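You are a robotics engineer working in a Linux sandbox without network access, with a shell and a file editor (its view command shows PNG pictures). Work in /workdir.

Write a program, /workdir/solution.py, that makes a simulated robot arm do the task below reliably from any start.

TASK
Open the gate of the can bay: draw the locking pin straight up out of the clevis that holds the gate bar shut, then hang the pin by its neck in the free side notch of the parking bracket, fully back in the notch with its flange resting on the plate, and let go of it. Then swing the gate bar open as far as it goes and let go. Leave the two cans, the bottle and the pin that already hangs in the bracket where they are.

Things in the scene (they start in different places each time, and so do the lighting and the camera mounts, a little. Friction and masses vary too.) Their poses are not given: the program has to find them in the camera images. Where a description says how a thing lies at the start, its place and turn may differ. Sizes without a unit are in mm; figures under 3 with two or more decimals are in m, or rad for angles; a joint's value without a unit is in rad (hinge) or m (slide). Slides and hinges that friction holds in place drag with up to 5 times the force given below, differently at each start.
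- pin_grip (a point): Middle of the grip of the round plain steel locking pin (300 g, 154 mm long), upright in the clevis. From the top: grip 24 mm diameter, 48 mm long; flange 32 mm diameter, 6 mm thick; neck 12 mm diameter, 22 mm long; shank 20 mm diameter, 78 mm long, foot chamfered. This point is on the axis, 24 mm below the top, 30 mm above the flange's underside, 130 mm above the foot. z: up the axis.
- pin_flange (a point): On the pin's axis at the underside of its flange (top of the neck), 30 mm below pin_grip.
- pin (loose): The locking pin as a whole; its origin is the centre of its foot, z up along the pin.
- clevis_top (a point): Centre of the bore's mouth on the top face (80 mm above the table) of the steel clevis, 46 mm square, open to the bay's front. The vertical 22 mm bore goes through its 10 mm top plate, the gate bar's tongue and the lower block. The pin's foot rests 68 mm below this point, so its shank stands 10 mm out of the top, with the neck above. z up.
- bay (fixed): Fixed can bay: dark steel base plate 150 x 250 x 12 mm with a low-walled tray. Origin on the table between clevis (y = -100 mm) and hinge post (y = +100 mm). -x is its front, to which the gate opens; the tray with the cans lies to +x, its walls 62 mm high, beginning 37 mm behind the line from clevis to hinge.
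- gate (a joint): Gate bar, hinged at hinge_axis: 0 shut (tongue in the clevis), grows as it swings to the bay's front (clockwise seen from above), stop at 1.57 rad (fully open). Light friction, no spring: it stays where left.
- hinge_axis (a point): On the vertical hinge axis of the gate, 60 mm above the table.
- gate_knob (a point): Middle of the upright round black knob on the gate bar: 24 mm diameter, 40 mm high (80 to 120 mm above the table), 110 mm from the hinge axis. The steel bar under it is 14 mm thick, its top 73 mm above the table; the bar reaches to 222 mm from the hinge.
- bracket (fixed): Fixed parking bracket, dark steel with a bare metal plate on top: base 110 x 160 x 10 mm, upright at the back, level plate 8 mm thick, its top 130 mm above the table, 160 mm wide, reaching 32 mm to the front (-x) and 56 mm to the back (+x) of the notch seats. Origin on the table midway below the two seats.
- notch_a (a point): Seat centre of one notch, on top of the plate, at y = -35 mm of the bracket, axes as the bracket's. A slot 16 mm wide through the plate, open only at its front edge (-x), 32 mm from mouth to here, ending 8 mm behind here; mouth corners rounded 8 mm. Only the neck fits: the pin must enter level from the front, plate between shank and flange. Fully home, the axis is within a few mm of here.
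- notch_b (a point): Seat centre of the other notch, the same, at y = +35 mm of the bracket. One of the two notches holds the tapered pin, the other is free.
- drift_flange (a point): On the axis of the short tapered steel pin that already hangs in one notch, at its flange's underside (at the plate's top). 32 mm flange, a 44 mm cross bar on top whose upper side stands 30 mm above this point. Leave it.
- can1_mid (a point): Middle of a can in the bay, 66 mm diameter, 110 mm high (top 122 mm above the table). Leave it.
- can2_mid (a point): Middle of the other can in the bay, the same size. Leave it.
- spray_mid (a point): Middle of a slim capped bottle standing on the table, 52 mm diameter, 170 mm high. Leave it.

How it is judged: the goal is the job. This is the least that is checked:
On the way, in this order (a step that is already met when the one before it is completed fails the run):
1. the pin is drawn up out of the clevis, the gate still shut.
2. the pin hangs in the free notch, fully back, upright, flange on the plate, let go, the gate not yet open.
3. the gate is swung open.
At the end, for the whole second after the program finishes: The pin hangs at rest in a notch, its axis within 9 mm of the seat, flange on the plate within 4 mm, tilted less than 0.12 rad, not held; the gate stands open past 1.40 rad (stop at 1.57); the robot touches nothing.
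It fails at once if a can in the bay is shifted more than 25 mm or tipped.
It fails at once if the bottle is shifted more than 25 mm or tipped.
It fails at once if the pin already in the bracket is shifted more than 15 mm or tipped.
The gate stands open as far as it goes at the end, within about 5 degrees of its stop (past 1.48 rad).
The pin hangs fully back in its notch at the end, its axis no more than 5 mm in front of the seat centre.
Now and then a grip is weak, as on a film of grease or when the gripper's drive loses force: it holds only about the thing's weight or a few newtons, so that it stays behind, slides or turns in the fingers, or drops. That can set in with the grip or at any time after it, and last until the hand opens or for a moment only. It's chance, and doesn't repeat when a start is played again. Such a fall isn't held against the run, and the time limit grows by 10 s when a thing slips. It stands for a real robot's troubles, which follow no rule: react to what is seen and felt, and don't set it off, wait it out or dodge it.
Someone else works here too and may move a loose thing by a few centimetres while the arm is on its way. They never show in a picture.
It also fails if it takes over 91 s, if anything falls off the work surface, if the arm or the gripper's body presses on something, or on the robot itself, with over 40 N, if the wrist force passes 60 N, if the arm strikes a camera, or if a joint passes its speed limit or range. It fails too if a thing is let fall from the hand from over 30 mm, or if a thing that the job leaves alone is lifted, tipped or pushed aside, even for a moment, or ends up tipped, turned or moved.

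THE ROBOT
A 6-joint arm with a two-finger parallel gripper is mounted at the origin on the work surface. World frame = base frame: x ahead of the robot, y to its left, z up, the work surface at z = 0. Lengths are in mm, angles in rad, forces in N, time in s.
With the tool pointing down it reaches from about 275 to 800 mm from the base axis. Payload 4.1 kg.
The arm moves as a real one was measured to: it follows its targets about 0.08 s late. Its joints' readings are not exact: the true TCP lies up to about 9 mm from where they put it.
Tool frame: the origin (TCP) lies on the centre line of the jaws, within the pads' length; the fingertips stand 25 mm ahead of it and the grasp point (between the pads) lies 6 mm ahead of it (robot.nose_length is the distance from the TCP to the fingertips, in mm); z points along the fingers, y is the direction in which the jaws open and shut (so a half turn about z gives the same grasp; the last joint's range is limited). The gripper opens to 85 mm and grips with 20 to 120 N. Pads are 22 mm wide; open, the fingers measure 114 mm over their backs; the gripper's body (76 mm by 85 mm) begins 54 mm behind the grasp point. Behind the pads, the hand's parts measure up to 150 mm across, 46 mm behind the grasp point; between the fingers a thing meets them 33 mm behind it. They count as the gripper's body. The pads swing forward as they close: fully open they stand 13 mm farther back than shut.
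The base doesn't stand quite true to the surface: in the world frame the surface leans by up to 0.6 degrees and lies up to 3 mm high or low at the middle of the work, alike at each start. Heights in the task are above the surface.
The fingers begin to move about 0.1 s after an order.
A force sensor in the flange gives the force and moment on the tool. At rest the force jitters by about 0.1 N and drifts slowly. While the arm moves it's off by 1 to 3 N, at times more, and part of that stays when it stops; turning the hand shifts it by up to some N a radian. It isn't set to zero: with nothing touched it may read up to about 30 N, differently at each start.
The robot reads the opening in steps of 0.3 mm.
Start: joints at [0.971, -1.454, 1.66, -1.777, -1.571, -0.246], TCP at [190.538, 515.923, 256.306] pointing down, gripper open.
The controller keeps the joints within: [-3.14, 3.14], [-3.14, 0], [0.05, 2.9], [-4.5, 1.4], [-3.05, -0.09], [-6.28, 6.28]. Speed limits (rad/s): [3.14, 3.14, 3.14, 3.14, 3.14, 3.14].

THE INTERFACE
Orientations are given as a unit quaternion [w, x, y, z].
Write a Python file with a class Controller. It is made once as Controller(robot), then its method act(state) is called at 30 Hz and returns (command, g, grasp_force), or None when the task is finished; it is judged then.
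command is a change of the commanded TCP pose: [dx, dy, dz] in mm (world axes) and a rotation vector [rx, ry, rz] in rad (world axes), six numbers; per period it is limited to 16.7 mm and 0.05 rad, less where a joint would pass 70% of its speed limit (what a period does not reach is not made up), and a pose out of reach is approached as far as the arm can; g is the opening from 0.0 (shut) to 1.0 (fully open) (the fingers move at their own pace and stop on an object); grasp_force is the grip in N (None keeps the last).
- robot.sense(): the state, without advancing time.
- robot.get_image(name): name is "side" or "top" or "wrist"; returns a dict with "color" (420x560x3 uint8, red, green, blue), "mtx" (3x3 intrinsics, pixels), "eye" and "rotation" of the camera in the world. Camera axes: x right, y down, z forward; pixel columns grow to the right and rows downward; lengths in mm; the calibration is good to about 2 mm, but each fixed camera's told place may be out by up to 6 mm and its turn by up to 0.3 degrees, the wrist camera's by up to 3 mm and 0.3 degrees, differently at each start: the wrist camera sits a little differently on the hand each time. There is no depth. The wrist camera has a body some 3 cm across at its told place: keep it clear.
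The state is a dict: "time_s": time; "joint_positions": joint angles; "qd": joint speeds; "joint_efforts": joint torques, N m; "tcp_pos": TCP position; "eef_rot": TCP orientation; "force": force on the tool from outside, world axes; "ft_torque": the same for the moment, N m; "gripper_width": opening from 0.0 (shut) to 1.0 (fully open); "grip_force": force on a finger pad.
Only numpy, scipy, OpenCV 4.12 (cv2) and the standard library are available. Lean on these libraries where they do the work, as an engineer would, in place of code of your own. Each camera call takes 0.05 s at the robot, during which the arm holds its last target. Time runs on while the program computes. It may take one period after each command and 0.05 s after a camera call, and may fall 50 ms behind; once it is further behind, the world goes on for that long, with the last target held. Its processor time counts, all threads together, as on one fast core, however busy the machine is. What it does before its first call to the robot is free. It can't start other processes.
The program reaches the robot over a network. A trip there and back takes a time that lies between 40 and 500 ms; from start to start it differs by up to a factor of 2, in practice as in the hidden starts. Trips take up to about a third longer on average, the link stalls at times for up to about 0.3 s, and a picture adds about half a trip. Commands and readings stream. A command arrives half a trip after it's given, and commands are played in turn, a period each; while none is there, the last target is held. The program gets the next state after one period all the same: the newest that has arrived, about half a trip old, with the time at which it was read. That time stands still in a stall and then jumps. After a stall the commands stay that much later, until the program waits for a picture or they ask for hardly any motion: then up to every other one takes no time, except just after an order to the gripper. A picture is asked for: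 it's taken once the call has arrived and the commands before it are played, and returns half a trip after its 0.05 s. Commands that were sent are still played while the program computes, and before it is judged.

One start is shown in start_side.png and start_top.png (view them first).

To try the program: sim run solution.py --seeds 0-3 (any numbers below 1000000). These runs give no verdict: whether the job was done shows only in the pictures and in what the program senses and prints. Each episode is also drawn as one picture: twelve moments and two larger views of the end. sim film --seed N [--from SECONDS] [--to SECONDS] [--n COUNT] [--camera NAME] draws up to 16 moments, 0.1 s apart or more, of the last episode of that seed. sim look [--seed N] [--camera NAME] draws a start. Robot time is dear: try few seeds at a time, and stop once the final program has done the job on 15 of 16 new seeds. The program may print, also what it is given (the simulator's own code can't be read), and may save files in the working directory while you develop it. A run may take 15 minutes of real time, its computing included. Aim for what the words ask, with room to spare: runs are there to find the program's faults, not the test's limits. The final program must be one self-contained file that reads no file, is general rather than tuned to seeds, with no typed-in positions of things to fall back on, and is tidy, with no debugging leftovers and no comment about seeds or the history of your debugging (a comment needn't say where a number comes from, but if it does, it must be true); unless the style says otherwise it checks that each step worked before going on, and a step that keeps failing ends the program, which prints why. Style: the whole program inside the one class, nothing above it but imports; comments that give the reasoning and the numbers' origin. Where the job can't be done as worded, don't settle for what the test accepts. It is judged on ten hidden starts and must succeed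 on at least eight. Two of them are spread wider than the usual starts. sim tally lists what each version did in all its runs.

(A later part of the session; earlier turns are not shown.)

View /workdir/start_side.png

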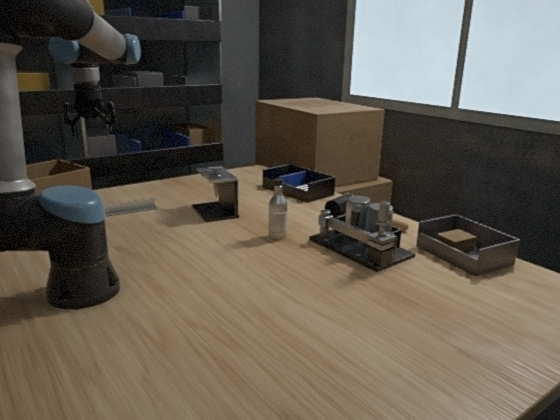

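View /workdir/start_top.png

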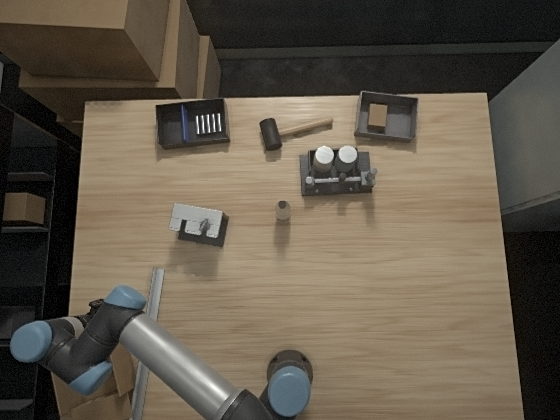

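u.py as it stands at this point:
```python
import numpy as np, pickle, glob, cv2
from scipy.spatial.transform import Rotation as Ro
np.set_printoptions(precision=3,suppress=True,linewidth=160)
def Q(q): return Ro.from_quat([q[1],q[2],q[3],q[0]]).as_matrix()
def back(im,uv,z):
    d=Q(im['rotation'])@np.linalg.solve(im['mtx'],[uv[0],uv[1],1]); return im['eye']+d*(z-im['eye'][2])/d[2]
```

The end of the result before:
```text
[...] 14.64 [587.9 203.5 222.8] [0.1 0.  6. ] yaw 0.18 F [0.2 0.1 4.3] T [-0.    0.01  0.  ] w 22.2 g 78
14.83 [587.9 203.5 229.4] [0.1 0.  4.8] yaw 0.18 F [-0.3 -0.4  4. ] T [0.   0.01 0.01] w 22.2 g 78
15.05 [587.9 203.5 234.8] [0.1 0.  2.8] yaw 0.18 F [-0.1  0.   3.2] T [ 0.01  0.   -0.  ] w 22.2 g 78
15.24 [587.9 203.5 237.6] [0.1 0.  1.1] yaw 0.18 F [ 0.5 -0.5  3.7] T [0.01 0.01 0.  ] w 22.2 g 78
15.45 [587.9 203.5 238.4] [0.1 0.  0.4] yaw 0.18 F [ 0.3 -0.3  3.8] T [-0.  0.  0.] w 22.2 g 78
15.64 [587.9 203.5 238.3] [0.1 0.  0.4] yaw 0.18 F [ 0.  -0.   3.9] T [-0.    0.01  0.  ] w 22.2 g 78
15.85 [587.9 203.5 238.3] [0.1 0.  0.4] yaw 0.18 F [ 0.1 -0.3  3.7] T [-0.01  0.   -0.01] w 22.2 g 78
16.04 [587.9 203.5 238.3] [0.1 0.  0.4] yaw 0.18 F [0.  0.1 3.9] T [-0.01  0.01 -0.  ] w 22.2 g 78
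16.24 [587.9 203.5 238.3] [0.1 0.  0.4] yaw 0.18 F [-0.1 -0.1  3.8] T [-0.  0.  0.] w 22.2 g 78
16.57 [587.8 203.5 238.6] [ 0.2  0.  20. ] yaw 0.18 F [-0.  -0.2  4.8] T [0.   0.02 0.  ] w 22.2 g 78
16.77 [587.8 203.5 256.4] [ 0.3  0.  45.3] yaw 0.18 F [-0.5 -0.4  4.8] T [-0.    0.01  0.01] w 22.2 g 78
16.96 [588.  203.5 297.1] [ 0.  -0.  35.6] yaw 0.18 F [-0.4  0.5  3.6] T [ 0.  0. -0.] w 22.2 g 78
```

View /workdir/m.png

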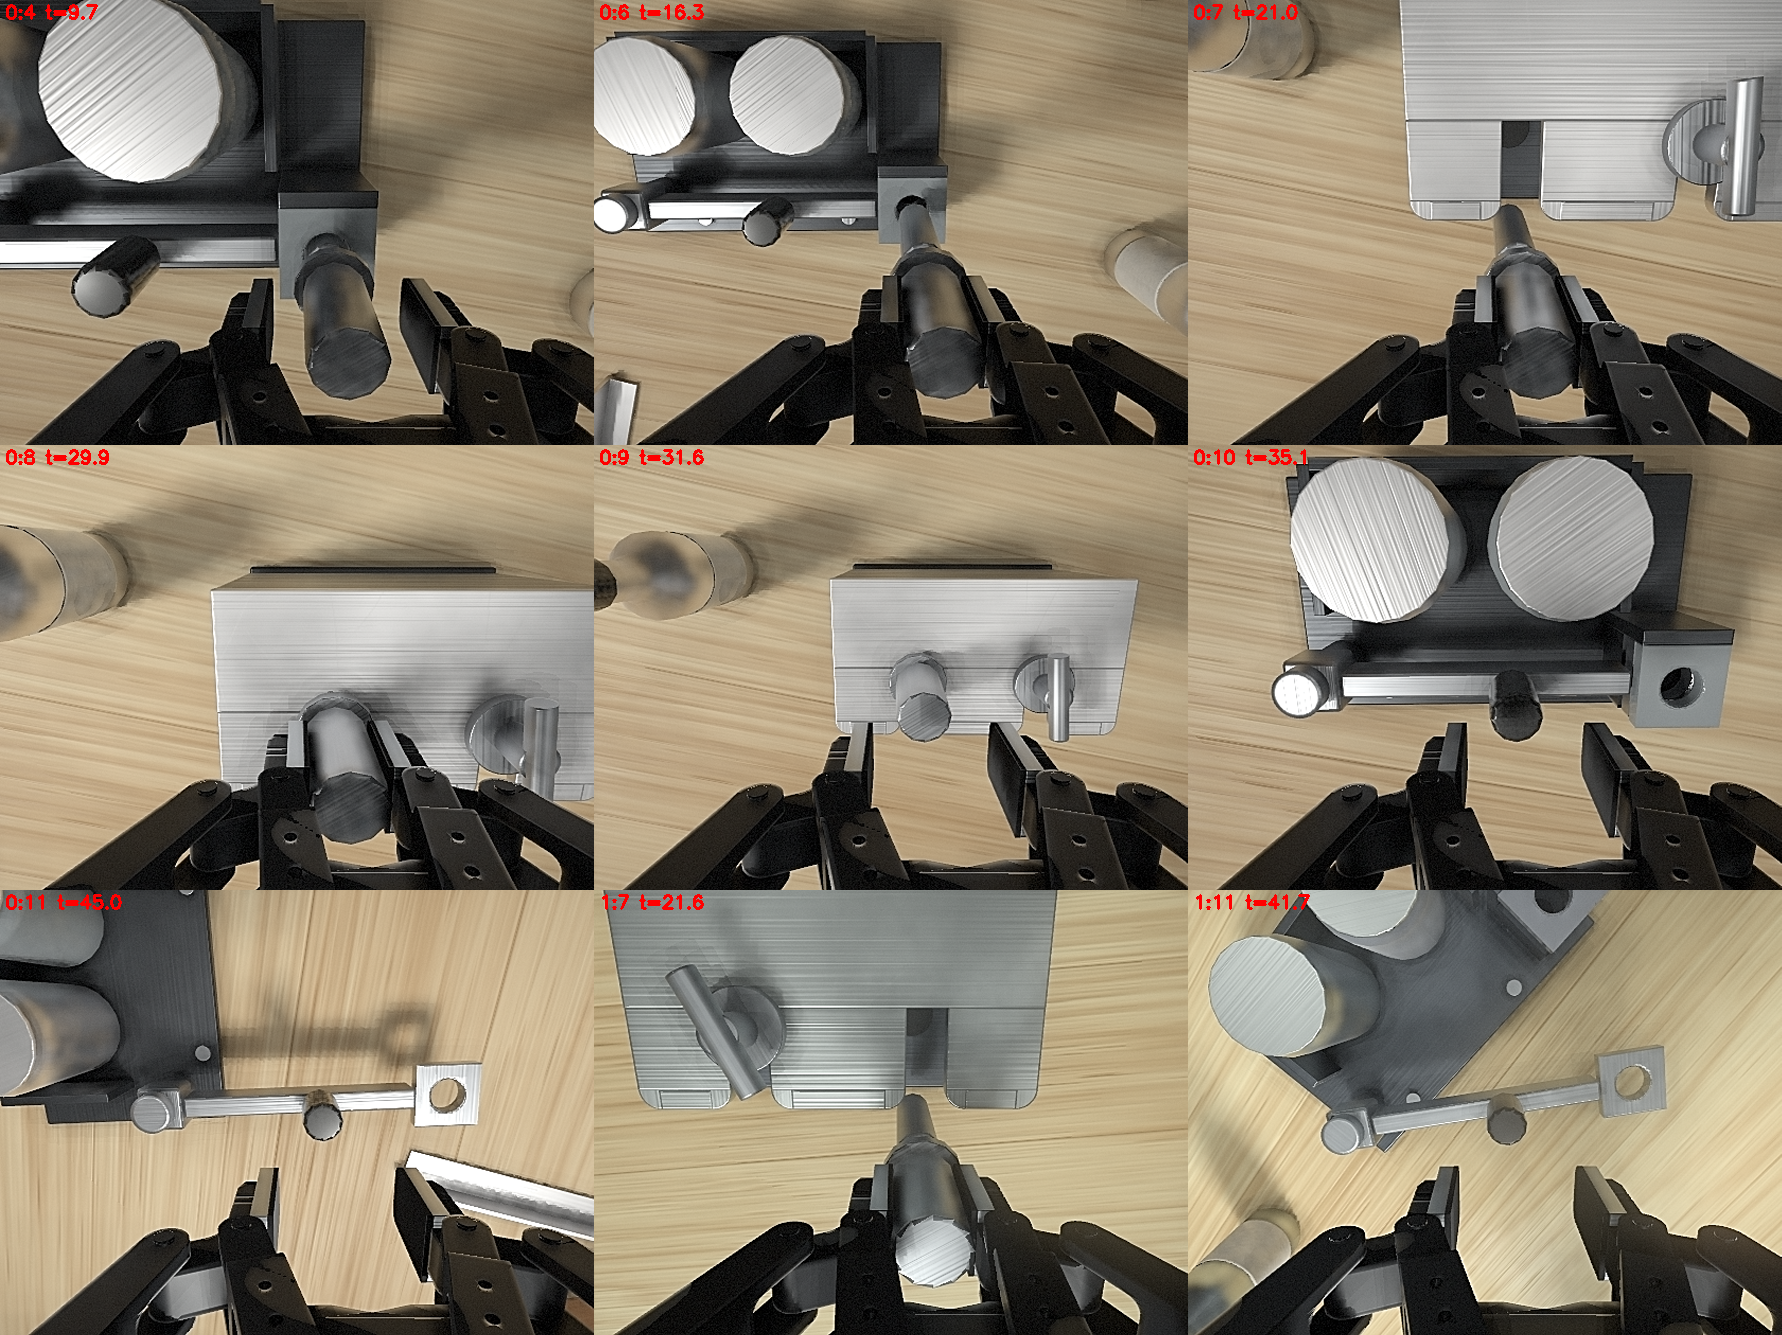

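```bash
cd /workdir; cat > vis2.py <<'E'

    PIN = ((-100, -22, 10), (-22, 0, 6), (0, 6, 16), (6, 54, 12))

    def pin_edges(self, eye):
        """Edges of the pin seen from eye, both in the pin's frame (origin at flange underside)."""
        curves = [self.ring(0, 0, z, r, 36) for z, r in ((54, 12), (6, 16), (-98, 10))]
        for z0, z1, r in self.PIN:
            for side in (-1, 1):
                a = np.arctan2(eye[1], eye[0]) + side * np.arccos(min(r / np.hypot(*eye[:2]), 1))
                curves.append(self.line((r * np.cos(a), r * np.sin(a), z0), (r * np.cos(a), r * np.sin(a), z1), 4))
        edges = self.pieces(*curves)
        mid = edges.mean(1)
        ray = mid + np.linspace(0.005, 0.7, 140)[:, None, None] * (eye - mid)
        hidden = [(ray[..., 2] > z0) & (ray[..., 2] < z1) & (np.hypot(ray[..., 0], ray[..., 1]) < r - 0.3) for z0, z1, r in self.PIN]
        return edges[~np.any(hidden, axis=(0, 1))]

    def held_pin(self, view, pos, rot, guess):
        R = rot.as_matrix()
        def frame(p):
            c, s = np.cos(p[2]), np.sin(p[2])
            axes = R @ np.array([[c, 0, -s], [0, -1, 0], [-s, 0, -c]])
            return axes, pos + R @ [0, p[3], 6] + axes @ [p[0], 0, -p[1]]
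        def modeller(p):
            axes, origin = frame(p)
            edges = self.pin_edges((view["eye"] - origin) @ axes)
            def model(q):
                axes, origin = frame(q)
                return edges @ axes.T + origin
            return model
        best = self.search(view, modeller(guess), [guess + [x, s, a, 0] for x in (-3,-1.5, 0,1.5, 3) for s in np.arange(-6, 32, 2) for a in np.arange(-0.15, 0.16, 0.03)])
        return self.fit(view, modeller(best), best, [2, 4, 0.05, 1], (4, 3, 2, 2)), modeller(best)

    def gate_edges(self):
        return self.pieces(self.ring(0, 0, 88, 12), self.ring(0, -110, 120, 12),
                           *[self.line((x, -25, 73), (x, -175, 73), 5) for x in (-6, 6)])

    def pad_edges(self, width):
        curves = []
        for s in (-1, 1):
            y = s * width / 2
            curves += [self.line((-10, y, 22), (10, y, 22), 1.5), self.line((11, y, 22), (11, y + 6 * s, 22), 1), self.line((-11, y, 20), (-11, y, 0), 1.5)]
        return self.pieces(*curves)
E
cat vis.py vis2.py > visx.py; cat > t3.py <<'E'
from u import *; import visx,time
c=visx.Controller();O=[]
def show(v,P):
    I=cv2.resize(v['color'][...,::-1],None,fx=2,fy=2,interpolation=cv2.INTER_CUBIC)
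    for u in c.project(v,P).mean(1): cv2.circle(I,np.int32(np.round((u+.5)*2-.5)),1,(0,0,255),-1)
    O.append(I[320:820,300:900])
for s,bay in ((0,[570.6,302,4.7,.177]),(1,[565.1,-232,5.7,-.107])):
    V=pickle.load(open(f'd/s{s}.pkl','rb'))[0]
    for k in (1,2,3):
        v=c.prepare(V[k]);st=v['st'];R=Q(st['eef_rot']);E=c.pad_edges(85*st['gripper_width'])
        m=lambda p:(E+p)@R.T+st['tcp_pos']
        p=c.search(v,m,[np.array([x,y,0]) for x in np.arange(-5,5.1,.5) for y in np.arange(-4,4.1,.5)])
        p,q=c.fit(v,m,p,[2,2,1],(3,2,2));print('pads',p,q)
    show(v,m(p))
    for k in (6,7):
        v=c.prepare(V[k]);st=v['st'];t0=time.time()
        (p,q),m=c.held_pin(v,st['tcp_pos'],Ro.from_matrix(Q(st['eef_rot'])),np.array([0,31.,0,0]));print('held',p,q,time.time()-t0);show(v,m(p))
    for k in (10,11):
        v=c.prepare(V[k]);B=c.pieces(*c.outline(-35, 115, -125, 125, 12, 6), *c.outline(-23, 23, -123, -77, 80));G=c.gate_edges()
        m=lambda p:c.place(p,np.r_[B,c.place(np.array([0,100,0,-p[4]]),G)])
        p=c.search(v,m,[np.r_[bay,a] for a in np.arange(0,1.62,.01)])
        p,q=c.fit(v,m,p,[5,5,5,.02,.1]);print('gate',p,q);show(v,m(p))
    v=c.prepare(V[9]);br=np.array([[549.97,-202.75,8.24,.2],[601.88,341.85,7.57,-.09]][s]);o=c.place(br,(0,(35,-35)[s],130))
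    E=c.pin_edges(v['eye']-o);E=E[E[:,0,2]>5];m=lambda p:E+p;p,q=c.fit(v,m,o,[5,5,1]);print('hung',p-o,q);show(v,m(p))
cv2.imwrite('m.png',np.vstack([np.hstack(O[k:k+3]) for k in range(0,12,3)]))
E
python3 t3.py
```

View /workdir/m.png

```text
pads [-1.5    1.02  -4.448] 0.8
pads [-1.569  0.926 -4.261] 0.8
pads [-1.602  0.966 -4.276] 0.8
held [-1.406 30.708  0.011  1.19 ] 0.6643356643356644 0.1648085117340088
held [ 0.599 28.358 -0.012  1.047] 0.7446808510638298 0.16016197204589844
gate [569.35  301.438   6.151   0.184  -0.001] 0.667741935483871
gate [570.364 303.816   6.303   0.186   1.575] 0.7291666666666666
hung [ -3.125  -2.296 -10.743] 0.6666666666666666
pads [-1.157 -1.959 -3.764] 0.7857142857142857
pads [-1.112 -1.917 -3.833] 0.7857142857142857
pads [-1.112 -1.959 -3.83 ] 0.7714285714285715
held [-3.118 34.523  0.059 -0.764] 0.7449664429530202 0.14970183372497559
held [-3.146 34.123  0.018 -0.534] 0.7534246575342466 0.15371394157409668
gate [ 564.391 -232.7      6.864   -0.099    0.003] 0.6548387096774193
gate [ 566.348 -232.339    4.18    -0.096    0.673] 0.7647058823529411
hung [ 1.361  1.098 -1.506] 0.7816091954022989
```

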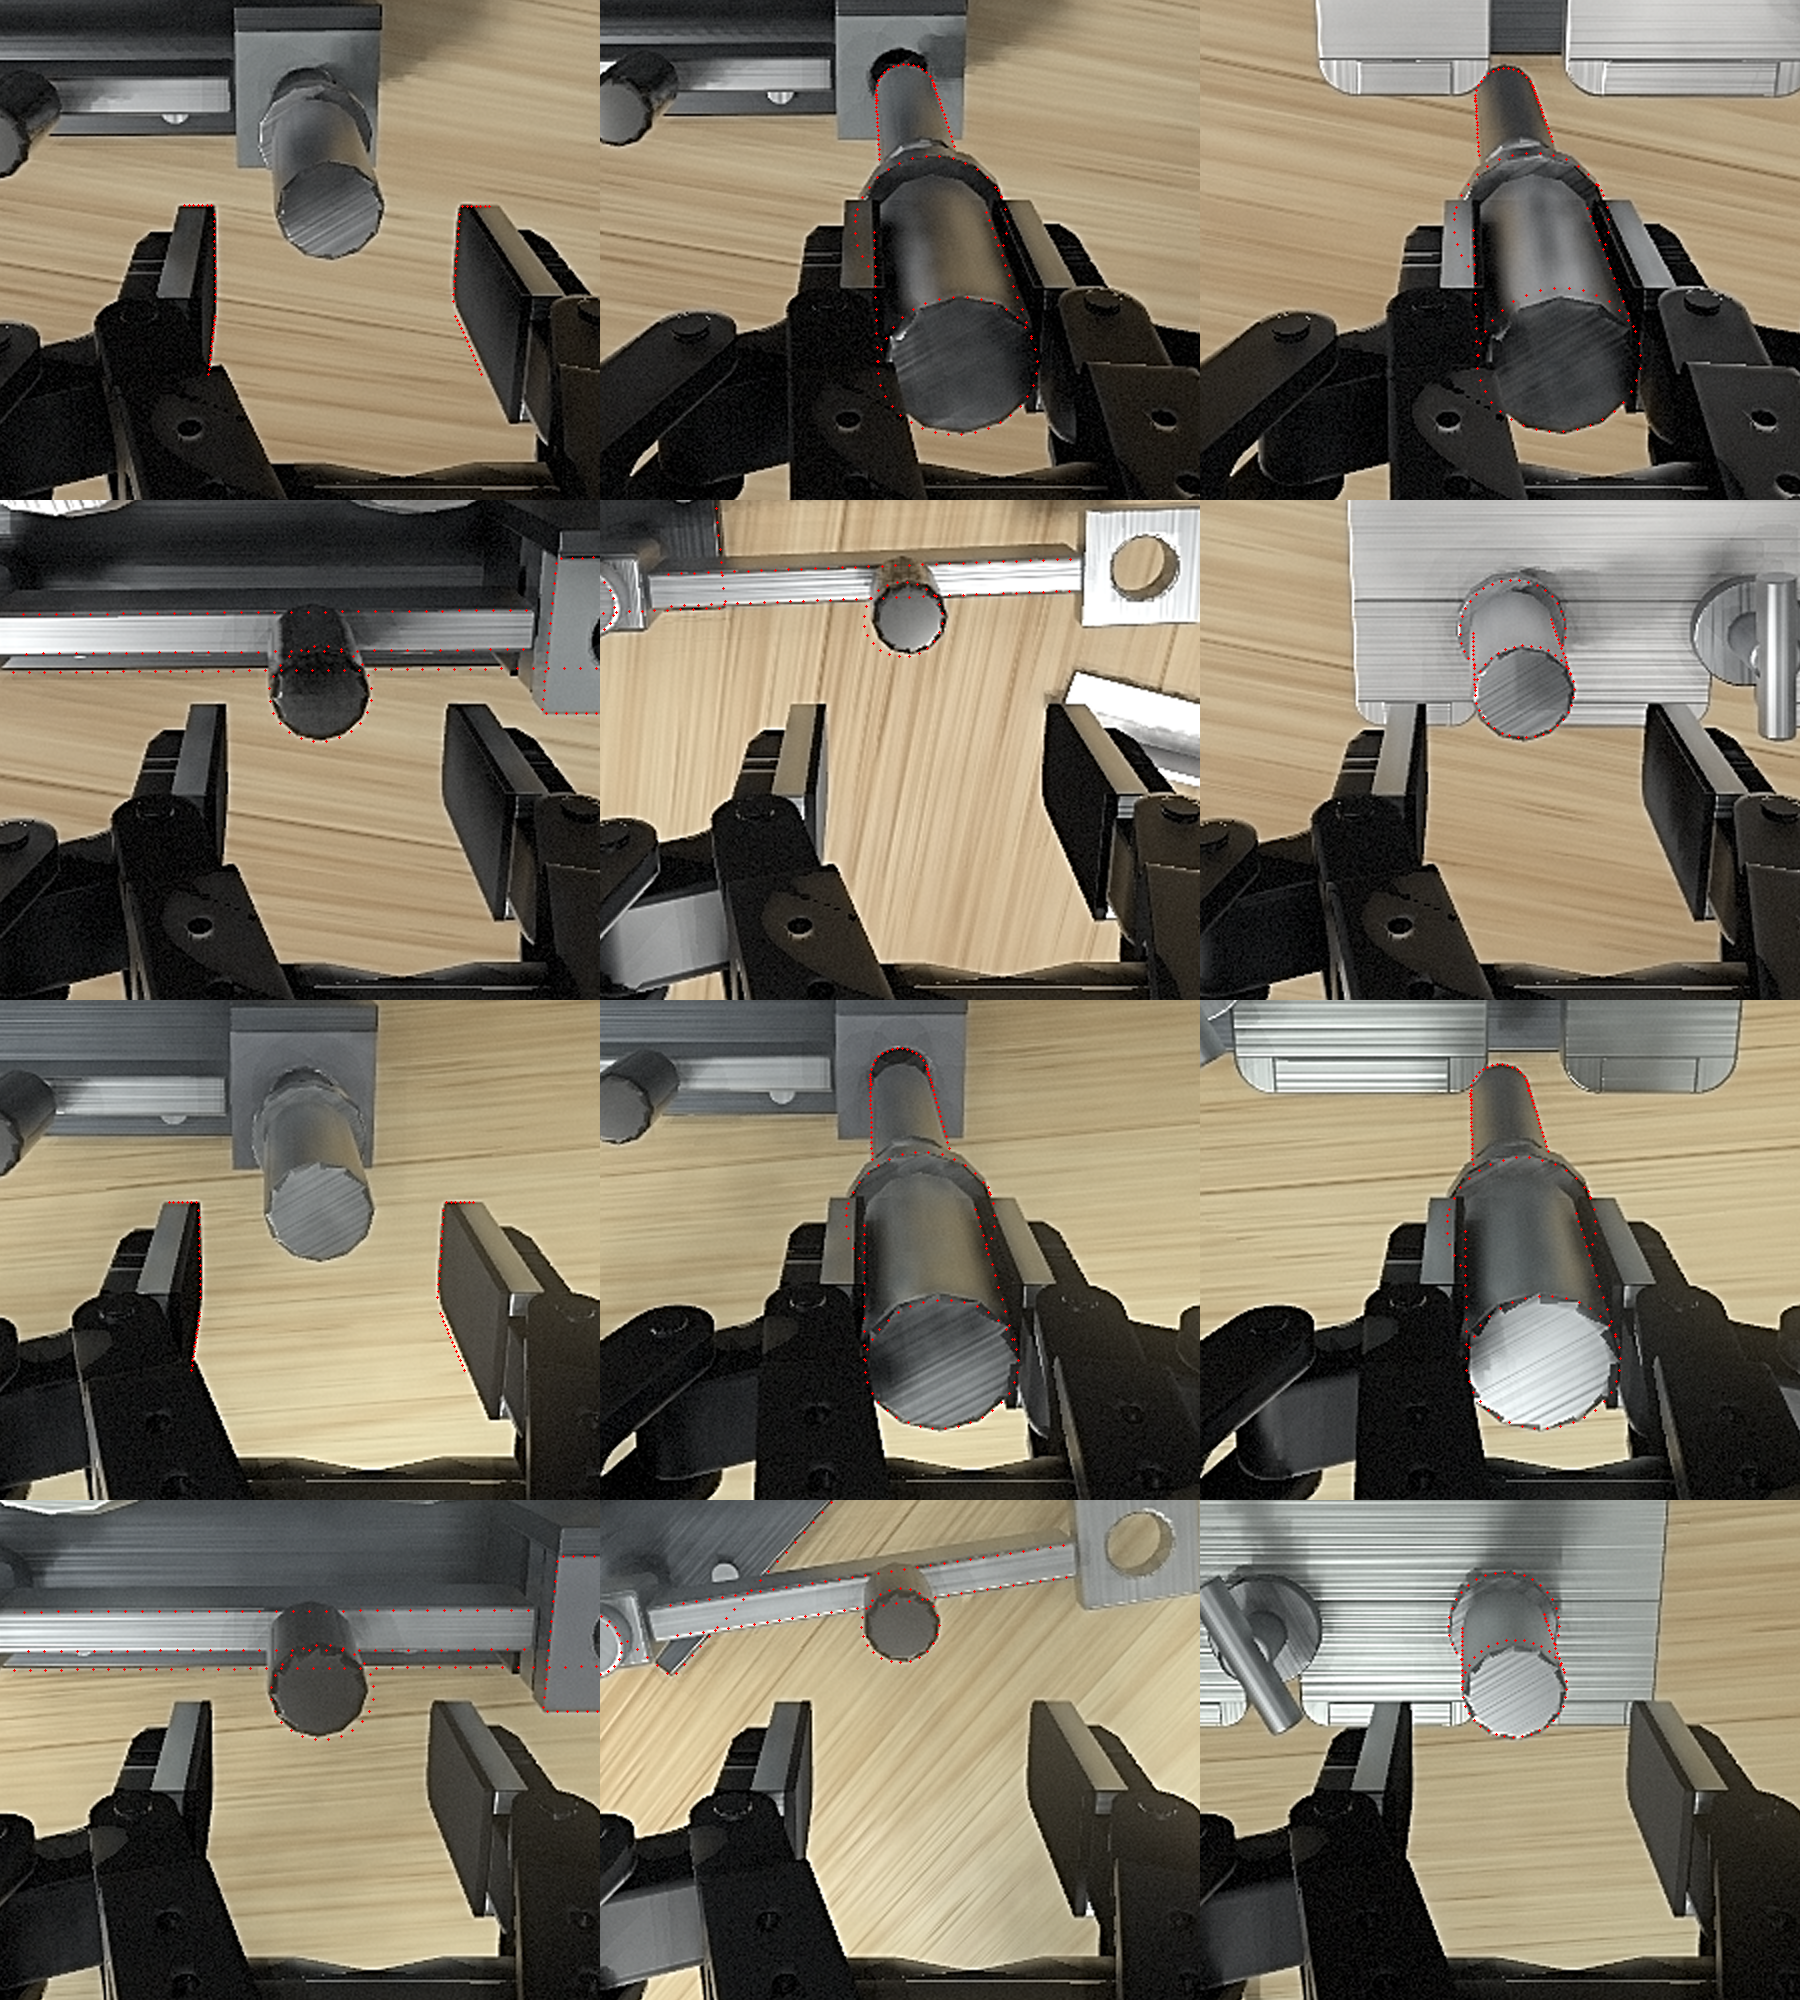

